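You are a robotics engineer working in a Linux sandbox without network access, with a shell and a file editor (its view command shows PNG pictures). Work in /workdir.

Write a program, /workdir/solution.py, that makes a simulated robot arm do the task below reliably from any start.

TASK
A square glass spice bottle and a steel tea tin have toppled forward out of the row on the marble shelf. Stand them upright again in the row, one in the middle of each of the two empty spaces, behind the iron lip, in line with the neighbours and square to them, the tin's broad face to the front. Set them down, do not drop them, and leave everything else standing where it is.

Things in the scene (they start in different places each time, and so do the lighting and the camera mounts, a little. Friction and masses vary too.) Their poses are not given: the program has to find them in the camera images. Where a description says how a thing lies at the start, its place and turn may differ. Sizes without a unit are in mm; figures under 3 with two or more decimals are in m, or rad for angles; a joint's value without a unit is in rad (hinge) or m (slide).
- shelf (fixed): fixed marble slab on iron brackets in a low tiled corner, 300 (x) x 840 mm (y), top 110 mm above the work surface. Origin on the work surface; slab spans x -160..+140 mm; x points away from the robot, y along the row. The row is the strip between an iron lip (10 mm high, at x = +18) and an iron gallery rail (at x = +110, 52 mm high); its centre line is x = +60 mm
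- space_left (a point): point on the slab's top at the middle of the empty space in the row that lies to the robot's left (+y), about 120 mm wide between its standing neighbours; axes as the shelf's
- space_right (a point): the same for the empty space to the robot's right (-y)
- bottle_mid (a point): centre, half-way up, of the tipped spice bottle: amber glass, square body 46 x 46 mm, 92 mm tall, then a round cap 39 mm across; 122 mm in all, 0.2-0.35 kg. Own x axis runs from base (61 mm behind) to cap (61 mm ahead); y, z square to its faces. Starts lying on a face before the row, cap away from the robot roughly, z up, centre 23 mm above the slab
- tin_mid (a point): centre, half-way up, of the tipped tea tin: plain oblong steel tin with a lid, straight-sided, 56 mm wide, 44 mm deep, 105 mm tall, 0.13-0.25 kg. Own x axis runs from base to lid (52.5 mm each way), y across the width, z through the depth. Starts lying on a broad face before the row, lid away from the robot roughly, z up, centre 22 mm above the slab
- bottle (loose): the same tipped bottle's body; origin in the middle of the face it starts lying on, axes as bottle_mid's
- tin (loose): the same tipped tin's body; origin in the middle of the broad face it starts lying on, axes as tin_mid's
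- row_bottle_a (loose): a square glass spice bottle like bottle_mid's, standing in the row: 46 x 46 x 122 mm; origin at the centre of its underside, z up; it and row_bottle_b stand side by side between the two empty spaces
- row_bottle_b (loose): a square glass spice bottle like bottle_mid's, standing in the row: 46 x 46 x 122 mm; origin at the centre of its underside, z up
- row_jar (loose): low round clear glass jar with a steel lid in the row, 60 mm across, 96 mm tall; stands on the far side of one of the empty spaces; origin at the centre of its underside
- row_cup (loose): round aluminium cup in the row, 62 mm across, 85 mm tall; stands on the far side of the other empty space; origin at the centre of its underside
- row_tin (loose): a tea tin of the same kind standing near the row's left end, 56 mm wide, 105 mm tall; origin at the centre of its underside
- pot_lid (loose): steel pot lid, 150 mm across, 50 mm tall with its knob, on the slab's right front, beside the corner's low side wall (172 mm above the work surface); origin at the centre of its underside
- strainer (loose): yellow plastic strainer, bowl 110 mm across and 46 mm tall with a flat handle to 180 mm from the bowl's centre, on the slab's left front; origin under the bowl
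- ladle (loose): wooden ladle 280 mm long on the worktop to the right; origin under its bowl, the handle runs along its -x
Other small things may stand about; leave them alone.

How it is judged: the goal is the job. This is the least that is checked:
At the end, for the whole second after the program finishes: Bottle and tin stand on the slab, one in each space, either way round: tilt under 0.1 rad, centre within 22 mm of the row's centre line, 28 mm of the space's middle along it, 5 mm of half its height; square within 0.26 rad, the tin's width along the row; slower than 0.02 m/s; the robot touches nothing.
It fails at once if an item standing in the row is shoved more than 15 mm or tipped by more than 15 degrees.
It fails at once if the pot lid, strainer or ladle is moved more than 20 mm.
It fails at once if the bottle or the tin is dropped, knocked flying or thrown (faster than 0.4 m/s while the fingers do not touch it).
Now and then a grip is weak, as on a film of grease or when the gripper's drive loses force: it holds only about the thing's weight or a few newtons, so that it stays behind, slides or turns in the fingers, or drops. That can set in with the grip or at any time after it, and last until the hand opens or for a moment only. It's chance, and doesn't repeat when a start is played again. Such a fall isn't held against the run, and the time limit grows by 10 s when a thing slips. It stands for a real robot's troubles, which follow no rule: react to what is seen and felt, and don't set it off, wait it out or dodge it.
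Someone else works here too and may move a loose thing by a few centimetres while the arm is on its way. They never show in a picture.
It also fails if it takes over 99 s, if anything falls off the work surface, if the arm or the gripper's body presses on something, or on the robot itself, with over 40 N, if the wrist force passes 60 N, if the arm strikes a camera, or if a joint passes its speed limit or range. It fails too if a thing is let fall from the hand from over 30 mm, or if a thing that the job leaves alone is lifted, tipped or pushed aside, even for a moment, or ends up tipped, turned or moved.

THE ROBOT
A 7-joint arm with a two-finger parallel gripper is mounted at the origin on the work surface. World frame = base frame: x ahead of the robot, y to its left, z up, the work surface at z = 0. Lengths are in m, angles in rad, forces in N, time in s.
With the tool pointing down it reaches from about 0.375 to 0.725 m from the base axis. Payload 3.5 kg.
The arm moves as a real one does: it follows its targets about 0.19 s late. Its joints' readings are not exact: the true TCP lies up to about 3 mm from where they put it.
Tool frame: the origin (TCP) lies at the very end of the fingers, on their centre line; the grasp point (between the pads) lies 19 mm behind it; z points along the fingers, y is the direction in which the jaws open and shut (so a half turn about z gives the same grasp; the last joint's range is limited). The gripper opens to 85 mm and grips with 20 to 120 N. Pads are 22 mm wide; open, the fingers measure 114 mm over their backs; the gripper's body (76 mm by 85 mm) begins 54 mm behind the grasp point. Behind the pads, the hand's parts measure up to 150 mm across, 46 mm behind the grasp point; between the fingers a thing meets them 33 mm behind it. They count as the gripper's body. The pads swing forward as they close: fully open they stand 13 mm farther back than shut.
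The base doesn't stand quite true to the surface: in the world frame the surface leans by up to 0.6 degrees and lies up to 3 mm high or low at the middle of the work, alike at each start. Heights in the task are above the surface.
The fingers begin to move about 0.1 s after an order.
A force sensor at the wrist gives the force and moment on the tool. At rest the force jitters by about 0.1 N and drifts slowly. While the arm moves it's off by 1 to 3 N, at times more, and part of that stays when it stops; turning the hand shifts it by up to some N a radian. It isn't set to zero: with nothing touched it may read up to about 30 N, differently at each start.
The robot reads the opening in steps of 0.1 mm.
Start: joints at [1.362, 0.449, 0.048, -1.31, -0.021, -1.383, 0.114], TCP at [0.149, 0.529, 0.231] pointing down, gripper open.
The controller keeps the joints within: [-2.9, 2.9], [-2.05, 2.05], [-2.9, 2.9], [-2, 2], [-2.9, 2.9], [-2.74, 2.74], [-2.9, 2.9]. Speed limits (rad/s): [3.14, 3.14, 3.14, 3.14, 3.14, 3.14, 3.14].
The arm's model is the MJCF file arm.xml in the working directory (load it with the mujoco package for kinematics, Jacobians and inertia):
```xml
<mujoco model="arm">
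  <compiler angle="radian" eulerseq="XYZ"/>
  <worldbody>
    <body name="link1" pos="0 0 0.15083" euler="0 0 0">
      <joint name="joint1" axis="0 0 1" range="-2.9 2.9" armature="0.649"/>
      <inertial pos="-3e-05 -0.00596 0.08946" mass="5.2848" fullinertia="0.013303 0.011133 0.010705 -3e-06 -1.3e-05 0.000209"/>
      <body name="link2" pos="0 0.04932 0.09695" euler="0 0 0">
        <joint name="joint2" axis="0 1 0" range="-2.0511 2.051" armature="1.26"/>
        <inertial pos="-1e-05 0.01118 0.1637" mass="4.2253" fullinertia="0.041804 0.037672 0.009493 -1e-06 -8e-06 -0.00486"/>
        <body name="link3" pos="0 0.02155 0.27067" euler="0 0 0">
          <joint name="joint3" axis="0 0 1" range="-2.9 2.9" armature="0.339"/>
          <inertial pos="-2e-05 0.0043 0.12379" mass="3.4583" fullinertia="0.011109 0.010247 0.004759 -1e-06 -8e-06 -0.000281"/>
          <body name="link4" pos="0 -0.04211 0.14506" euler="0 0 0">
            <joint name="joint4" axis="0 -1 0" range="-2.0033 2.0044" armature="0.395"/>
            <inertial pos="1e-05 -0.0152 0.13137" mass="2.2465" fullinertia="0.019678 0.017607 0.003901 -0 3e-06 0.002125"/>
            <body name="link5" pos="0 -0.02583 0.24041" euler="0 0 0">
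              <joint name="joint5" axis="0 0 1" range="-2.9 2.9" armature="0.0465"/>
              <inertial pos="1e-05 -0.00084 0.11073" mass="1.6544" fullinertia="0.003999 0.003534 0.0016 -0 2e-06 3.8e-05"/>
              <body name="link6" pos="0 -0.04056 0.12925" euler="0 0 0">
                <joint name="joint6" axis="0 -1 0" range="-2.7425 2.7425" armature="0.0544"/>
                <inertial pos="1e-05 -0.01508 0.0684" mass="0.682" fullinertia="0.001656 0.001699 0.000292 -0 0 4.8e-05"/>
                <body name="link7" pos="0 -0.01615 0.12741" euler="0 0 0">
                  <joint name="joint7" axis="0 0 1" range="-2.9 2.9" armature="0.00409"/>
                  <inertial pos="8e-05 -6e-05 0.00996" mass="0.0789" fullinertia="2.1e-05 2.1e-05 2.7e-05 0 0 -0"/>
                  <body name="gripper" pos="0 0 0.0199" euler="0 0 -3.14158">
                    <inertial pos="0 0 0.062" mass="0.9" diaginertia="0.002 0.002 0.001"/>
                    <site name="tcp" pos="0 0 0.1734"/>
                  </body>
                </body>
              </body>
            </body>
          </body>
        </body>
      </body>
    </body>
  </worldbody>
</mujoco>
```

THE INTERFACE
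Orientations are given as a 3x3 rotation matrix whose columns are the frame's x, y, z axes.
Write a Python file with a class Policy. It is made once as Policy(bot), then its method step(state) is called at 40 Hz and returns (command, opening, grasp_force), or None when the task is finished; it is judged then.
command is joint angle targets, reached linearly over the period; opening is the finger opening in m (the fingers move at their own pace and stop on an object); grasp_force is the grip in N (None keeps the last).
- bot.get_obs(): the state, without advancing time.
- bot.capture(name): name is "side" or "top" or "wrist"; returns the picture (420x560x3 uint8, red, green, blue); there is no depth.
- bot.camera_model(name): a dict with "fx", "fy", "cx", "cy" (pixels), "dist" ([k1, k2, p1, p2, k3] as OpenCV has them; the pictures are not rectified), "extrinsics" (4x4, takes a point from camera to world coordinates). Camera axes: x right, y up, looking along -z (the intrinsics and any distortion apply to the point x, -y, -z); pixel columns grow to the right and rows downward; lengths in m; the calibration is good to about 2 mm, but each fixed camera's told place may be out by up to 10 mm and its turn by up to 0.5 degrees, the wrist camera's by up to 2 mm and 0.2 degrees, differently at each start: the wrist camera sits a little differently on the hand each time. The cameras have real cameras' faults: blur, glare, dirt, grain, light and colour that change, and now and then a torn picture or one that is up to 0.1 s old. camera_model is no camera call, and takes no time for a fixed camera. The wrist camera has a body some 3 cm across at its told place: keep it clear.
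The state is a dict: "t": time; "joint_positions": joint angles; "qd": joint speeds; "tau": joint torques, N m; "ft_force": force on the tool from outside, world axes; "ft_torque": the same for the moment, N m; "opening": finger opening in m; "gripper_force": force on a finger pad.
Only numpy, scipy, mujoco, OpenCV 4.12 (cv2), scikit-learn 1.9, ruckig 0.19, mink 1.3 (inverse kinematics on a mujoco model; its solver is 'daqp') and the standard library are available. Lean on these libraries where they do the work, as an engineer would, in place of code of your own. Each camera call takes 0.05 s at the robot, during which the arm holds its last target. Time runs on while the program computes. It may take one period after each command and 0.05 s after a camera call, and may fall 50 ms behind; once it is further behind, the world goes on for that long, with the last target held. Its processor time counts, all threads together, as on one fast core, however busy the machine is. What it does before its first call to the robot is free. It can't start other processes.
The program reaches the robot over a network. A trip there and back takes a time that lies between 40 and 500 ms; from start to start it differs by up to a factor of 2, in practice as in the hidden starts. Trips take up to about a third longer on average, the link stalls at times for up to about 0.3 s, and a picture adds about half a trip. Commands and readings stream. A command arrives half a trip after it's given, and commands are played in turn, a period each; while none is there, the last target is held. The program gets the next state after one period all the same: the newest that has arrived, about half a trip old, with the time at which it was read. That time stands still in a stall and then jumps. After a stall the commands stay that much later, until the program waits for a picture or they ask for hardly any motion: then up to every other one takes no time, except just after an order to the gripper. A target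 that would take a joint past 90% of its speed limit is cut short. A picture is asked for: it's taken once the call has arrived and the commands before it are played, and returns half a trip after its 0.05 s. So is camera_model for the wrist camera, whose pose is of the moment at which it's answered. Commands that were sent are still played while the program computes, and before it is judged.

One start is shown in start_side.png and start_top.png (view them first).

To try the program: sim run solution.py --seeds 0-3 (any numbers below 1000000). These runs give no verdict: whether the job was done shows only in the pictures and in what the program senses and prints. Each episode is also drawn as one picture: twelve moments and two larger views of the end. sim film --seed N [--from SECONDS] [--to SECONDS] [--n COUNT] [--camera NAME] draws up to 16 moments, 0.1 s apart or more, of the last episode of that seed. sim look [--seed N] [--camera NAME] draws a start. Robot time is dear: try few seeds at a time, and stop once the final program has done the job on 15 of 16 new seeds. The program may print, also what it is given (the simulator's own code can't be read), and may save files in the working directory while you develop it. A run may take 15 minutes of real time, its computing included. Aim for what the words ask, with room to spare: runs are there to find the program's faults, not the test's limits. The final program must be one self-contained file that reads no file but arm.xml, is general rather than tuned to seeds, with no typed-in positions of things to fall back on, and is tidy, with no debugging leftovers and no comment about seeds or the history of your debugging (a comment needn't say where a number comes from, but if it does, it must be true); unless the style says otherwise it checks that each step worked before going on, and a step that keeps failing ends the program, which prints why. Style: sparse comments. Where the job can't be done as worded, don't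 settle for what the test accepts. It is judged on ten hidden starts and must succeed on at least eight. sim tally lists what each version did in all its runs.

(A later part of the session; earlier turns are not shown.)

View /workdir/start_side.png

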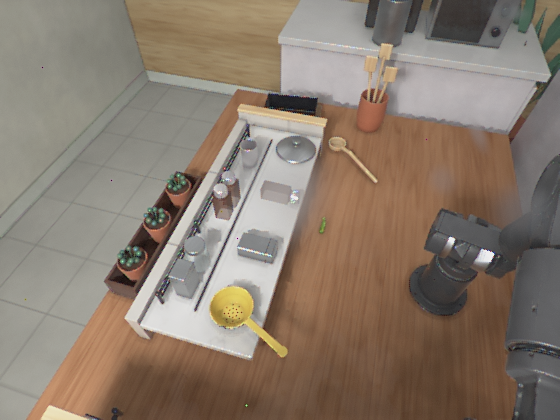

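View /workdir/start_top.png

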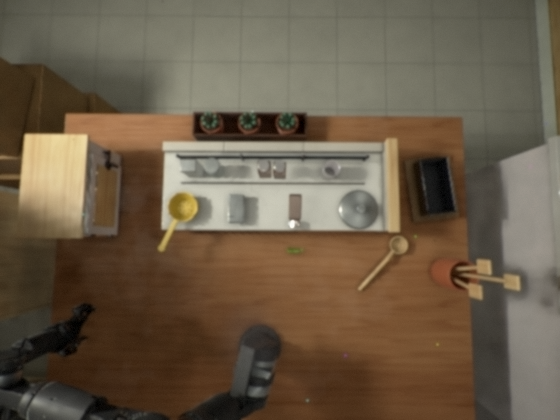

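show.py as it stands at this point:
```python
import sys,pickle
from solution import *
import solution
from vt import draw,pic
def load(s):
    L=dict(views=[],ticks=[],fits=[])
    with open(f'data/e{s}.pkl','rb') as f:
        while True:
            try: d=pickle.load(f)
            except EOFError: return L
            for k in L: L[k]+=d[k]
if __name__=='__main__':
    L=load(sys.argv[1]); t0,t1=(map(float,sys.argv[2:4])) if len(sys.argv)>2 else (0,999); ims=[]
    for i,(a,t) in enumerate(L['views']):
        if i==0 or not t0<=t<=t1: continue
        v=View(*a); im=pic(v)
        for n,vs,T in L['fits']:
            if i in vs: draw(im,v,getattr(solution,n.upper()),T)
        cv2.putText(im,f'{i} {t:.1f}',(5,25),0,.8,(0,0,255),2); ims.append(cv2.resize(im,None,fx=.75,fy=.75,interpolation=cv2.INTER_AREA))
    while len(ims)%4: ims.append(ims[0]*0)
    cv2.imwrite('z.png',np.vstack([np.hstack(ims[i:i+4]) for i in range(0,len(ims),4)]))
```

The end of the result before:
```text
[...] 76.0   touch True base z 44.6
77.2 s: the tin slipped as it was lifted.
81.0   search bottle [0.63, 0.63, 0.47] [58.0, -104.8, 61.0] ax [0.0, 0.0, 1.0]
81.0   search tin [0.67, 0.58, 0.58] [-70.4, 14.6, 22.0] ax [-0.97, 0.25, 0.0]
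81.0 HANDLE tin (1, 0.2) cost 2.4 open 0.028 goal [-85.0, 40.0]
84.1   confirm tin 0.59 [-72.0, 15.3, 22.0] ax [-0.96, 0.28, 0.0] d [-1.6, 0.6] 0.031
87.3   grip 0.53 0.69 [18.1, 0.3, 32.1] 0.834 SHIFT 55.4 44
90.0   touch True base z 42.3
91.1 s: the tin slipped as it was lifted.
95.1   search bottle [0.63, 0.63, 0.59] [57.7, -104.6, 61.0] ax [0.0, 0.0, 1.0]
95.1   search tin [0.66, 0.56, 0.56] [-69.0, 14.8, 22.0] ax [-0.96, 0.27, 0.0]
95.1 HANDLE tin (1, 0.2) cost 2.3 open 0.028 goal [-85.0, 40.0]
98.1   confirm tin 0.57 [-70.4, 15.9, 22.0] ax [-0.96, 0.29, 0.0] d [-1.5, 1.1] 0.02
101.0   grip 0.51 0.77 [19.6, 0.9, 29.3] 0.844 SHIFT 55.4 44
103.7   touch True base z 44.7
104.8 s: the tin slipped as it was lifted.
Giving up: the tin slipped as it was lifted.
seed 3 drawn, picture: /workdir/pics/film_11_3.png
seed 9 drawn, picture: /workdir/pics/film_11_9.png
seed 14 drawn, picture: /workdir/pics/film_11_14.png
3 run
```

```bash
cd /workdir; for s in 3 9 14; do cp data/e$s.pkl data/e$((2000+s)).pkl; done; python show.py 14 29 36; mv z.png z1.png;python show.py 3 29 41; mv z.png z2.png; python show.py 9 6 48; python -c "
import cv2,numpy as np
cv2.imwrite('z.png',np.vstack([cv2.imread('z1.png'),cv2.imread('z2.png'),cv2.imread('z.png')]))"
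```

View /workdir/z.png

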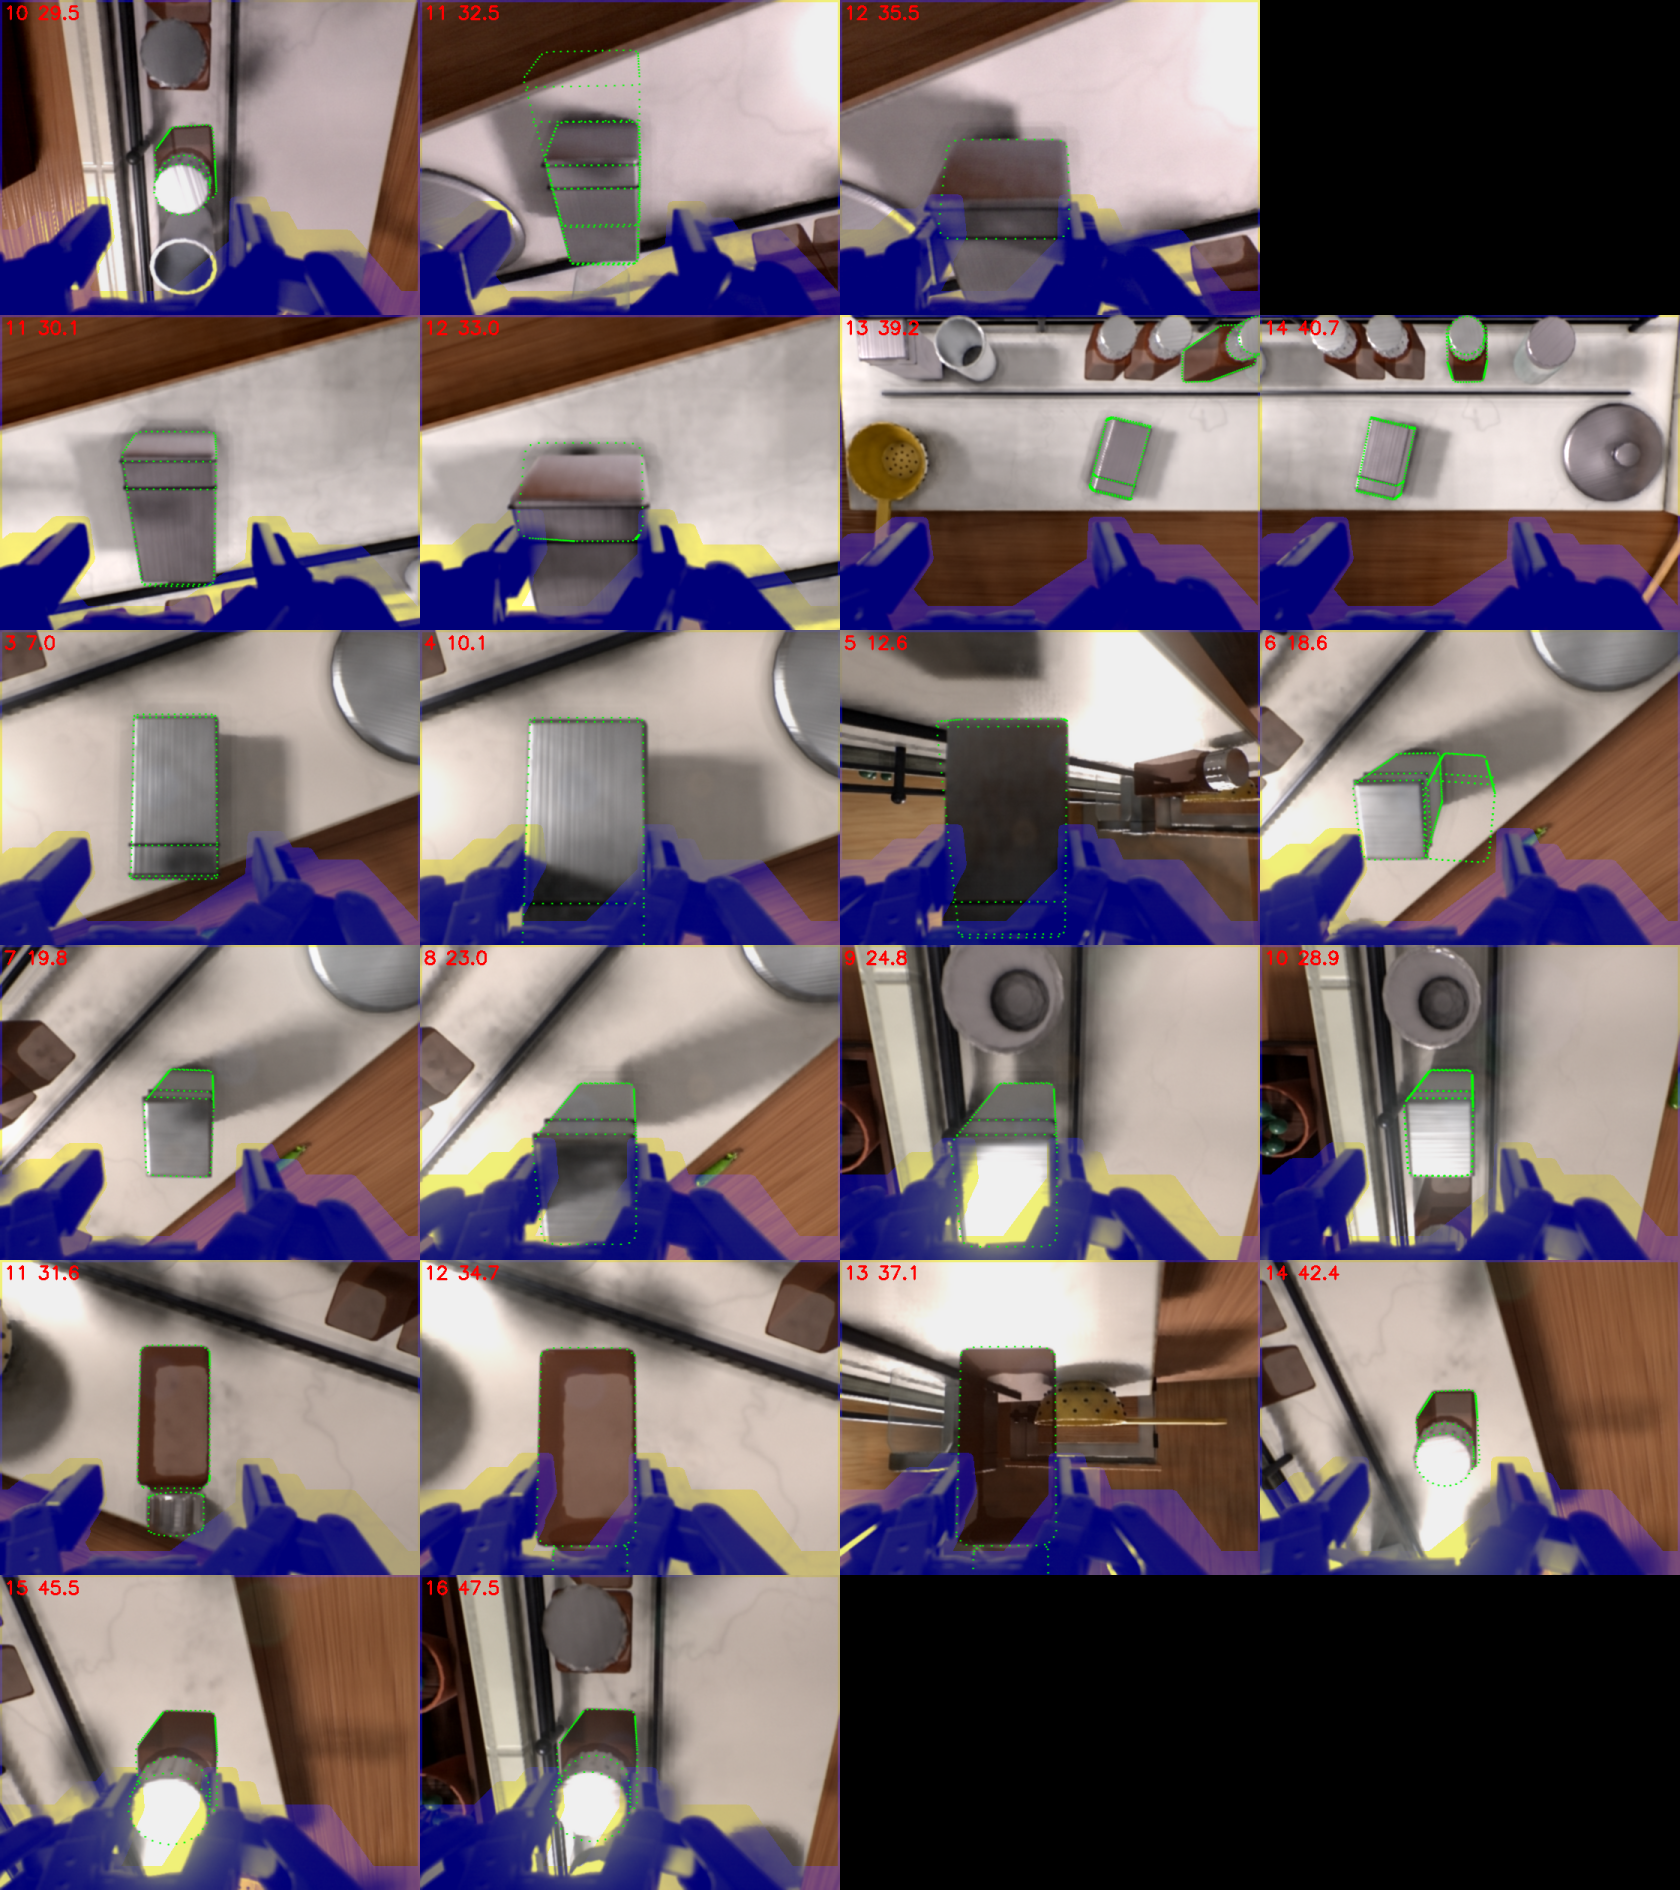

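```bash
cd /workdir; cat > tk.py <<'E'
from show import *
L=load(sys.argv[1]); arm=Arm(); a,b=map(float,sys.argv[2:4])
for q,o,st in L['ticks'][::int(sys.argv[4])]:
    if a<st['t']<b: print(round(st['t'],2),round(arm.pose(q)[2,3]*1000,1),round(arm.pose(st['joint_positions'])[2,3]*1000,1),st['ft_force'].round(1),st['ft_torque'].round(2),round(st['opening']*1000,1),round(st['gripper_force'],1))
E
python tk.py 2009 45 49.4 4; echo; python tk.py 2003 58.7 61 4
```

```text
45.01 245.3 221.8 [-8.3 -0.3  4.6] [0.03 0.04 0.08] 37.7 40.6
45.1 245.5 222.3 [-8.1 -1.3 -8.6] [-0.03  0.03  0.08] 37.7 40.4
45.21 245.5 229.2 [-8.4 -1.5 -7.8] [-0.1   0.03  0.08] 37.7 40.4
45.31 245.5 237.8 [-7.7 -0.6 -6.8] [-0.04  0.    0.08] 37.7 40.4
45.41 245.5 242.3 [-8.3 -0.4 -7.2] [-0.05 -0.01  0.08] 37.7 40.5
45.5 245.5 243.9 [-8.2 -1.  -7.1] [-0.06  0.02  0.08] 37.7 40.5
45.93 245.5 245.4 [-8.5 -0.8 -7.1] [-0.04  0.01  0.08] 37.9 34.5
46.03 245.6 245.5 [-8.3 -0.7 -7.7] [-0.04 -0.    0.08] 37.3 44.3
46.13 245.8 245.6 [-8.2 -0.8 -7.1] [-0.04  0.01  0.08] 37.3 44.3
46.23 246.0 245.9 [-8.7 -0.3 -7.5] [-0.04  0.03  0.08] 37.3 44.3
46.33 246.0 247.5 [-9.3 -1.  -6.9] [-0.1   0.08  0.08] 37.3 44.3
46.43 246.0 247.6 [-9.9 -0.7 -7.9] [-0.07  0.09  0.09] 37.3 44.3
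46.53 246.0 247.7 [-8.8  0.2 -6.8] [0.05 0.06 0.08] 37.3 44.3
46.63 245.9 247.9 [-8.3 -0.4 -6.9] [-0.02  0.02  0.09] 37.3 44.3
46.73 245.8 247.8 [-8.7 -0.2 -6.6] [-0.03  0.02  0.09] 37.3 44.3
46.83 245.6 247.7 [-8.  -0.3 -7.6] [ 0.01 -0.06  0.11] 37.3 44.3
46.93 245.5 247.8 [-9.  -1.3 -7.6] [-0.03 -0.02  0.1 ] 37.3 44.3
47.03 245.5 247.5 [-8.6 -1.1 -9. ] [-0.04 -0.05  0.11] 37.3 44.3
47.13 245.5 247.1 [-7.2 -1.8 -6.7] [-0.04 -0.09  0.11] 37.3 44.3
47.23 245.5 246.7 [-7.5 -1.2 -6.6] [-0.06 -0.07  0.11] 37.3 44.3
47.33 245.5 246.5 [-8.2 -1.5 -7.2] [-0.07 -0.03  0.11] 37.3 44.3
47.43 245.5 246.3 [-8.3 -1.7 -7.2] [-0.05 -0.01  0.1 ] 37.3 44.3
47.86 245.4 245.6 [-8.8 -1.7 -7.2] [-0.06 -0.    0.11] 37.3 44.3
47.96 243.3 245.6 [-8.6 -1.5 -7. ] [-0.05  0.01  0.11] 37.3 44.3
48.06 238.6 245.5 [-8.4 -1.4 -7. ] [-0.05  0.01  0.11] 37.3 44.3
48.16 233.6 245.5 [-8.5 -1.3 -7. ] [-0.06 -0.    0.11] 37.3 44.3
48.26 229.2 245.4 [-8.4 -1.3 -6.3] [-0.06  0.    0.11] 37.3 44.3
48.35 227.6 242.6 [-8.6 -1.5 -7. ] [-0.05 -0.01  0.11] 37.3 44.3
48.45 227.5 238.0 [-8.7 -1.7 -7.3] [-0.06 -0.01  0.1 ] 37.3 44.3
48.55 227.5 233.2 [-8.6 -1.4 -7.4] [-0.05 -0.    0.12] 37.3 44.3
48.66 227.2 229.6 [-8.3 -1.  -7.1] [-0.07  0.    0.11] 37.3 44.3
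48.76 229.3 229.2 [-8.8 -0.7  6.5] [0.11 0.1  0.12] 37.3 45.6
48.86 229.3 229.2 [-8.6 -0.7  9.7] [0.09 0.09 0.11] 37.3 45.9
48.96 229.3 229.2 [-9.4 -1.4 12.3] [0.03 0.25 0.1 ] 37.3 46.1
49.06 229.3 228.4 [-8.7 -1.4 -4.9] [-0.03  0.    0.11] 42.3 0.0
49.16 229.3 228.5 [-8.4 -1.6 -4.3] [-0.08  0.    0.11] 50.3 0.0
49.26 229.3 228.6 [-8.6 -1.3 -4. ] [-0.06  0.    0.11] 58.3 0.0
49.36 231.0 228.5 [-8.6 -1.9 -4.4] [-0.09 -0.01  0.11] 66.2 0.0

58.75 136.2 140.2 [ 0.7 -0.1 -0.6] [0.03 0.13 0.  ] 84.0 0.0
58.85 136.2 137.7 [ 0.7  0.4 -0.2] [ 0.04  0.12 -0.  ] 84.0 0.0
58.95 136.2 136.8 [ 0.9  0.2 -0. ] [ 0.04  0.11 -0.01] 82.4 0.0
59.05 136.2 136.5 [ 0.7  0.2 -0.2] [ 0.04  0.12 -0.01] 74.5 0.0
59.15 136.2 136.4 [ 0.8  0.4 -0.1] [0.04 0.12 0.  ] 66.5 0.0
59.25 136.2 136.3 [ 0.9 -0.1 -0.1] [ 0.03  0.12 -0.01] 58.6 0.0
59.35 136.2 136.5 [0.7 0.2 8.1] [-0.13 -0.09  0.03] 55.4 45.2
59.45 137.0 136.5 [ 1.1 -0.1  9.8] [-0.24 -0.09  0.02] 55.4 45.6
59.55 144.0 136.5 [ 0.8  0.3 10. ] [-0.22 -0.08  0.02] 55.4 45.6
59.65 155.0 136.4 [ 0.5 -0.   1.3] [-0.04  0.13  0.  ] 55.4 44.7
59.75 160.0 136.3 [ 0.9  0.3 -1.7] [-0.    0.1   0.01] 55.8 16.7
59.85 160.2 141.2 [ 1.7 -0.9 -6.7] [ 0.05  0.31 -0.01] 55.1 51.7
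59.95 160.2 150.1 [ 0.7  1.2 -1.8] [ 0.05  0.21 -0.  ] 55.2 51.8
60.05 160.2 156.1 [ 0.7 -0.5 -1.9] [ 0.05  0.21 -0.  ] 55.2 51.8
60.15 160.2 158.5 [ 0.9  0.1 -1.9] [ 0.06  0.22 -0.01] 55.1 51.8
60.55 159.1 160.1 [ 0.5  0.  -2.4] [0.05 0.23 0.  ] 55.1 51.8
60.65 157.9 160.2 [ 1.  -0.2 -2.5] [ 0.07  0.23 -0.01] 55.1 51.8
60.75 156.7 160.2 [ 1.   0.  -2.7] [ 0.07  0.23 -0.01] 55.1 51.8
60.85 155.5 160.2 [ 1.  -0.2 -2.7] [ 0.06  0.23 -0.  ] 55.1 51.8
60.95 154.3 160.2 [ 1.1 -0.1 -2. ] [0.07 0.19 0.01] 55.2 51.8
```

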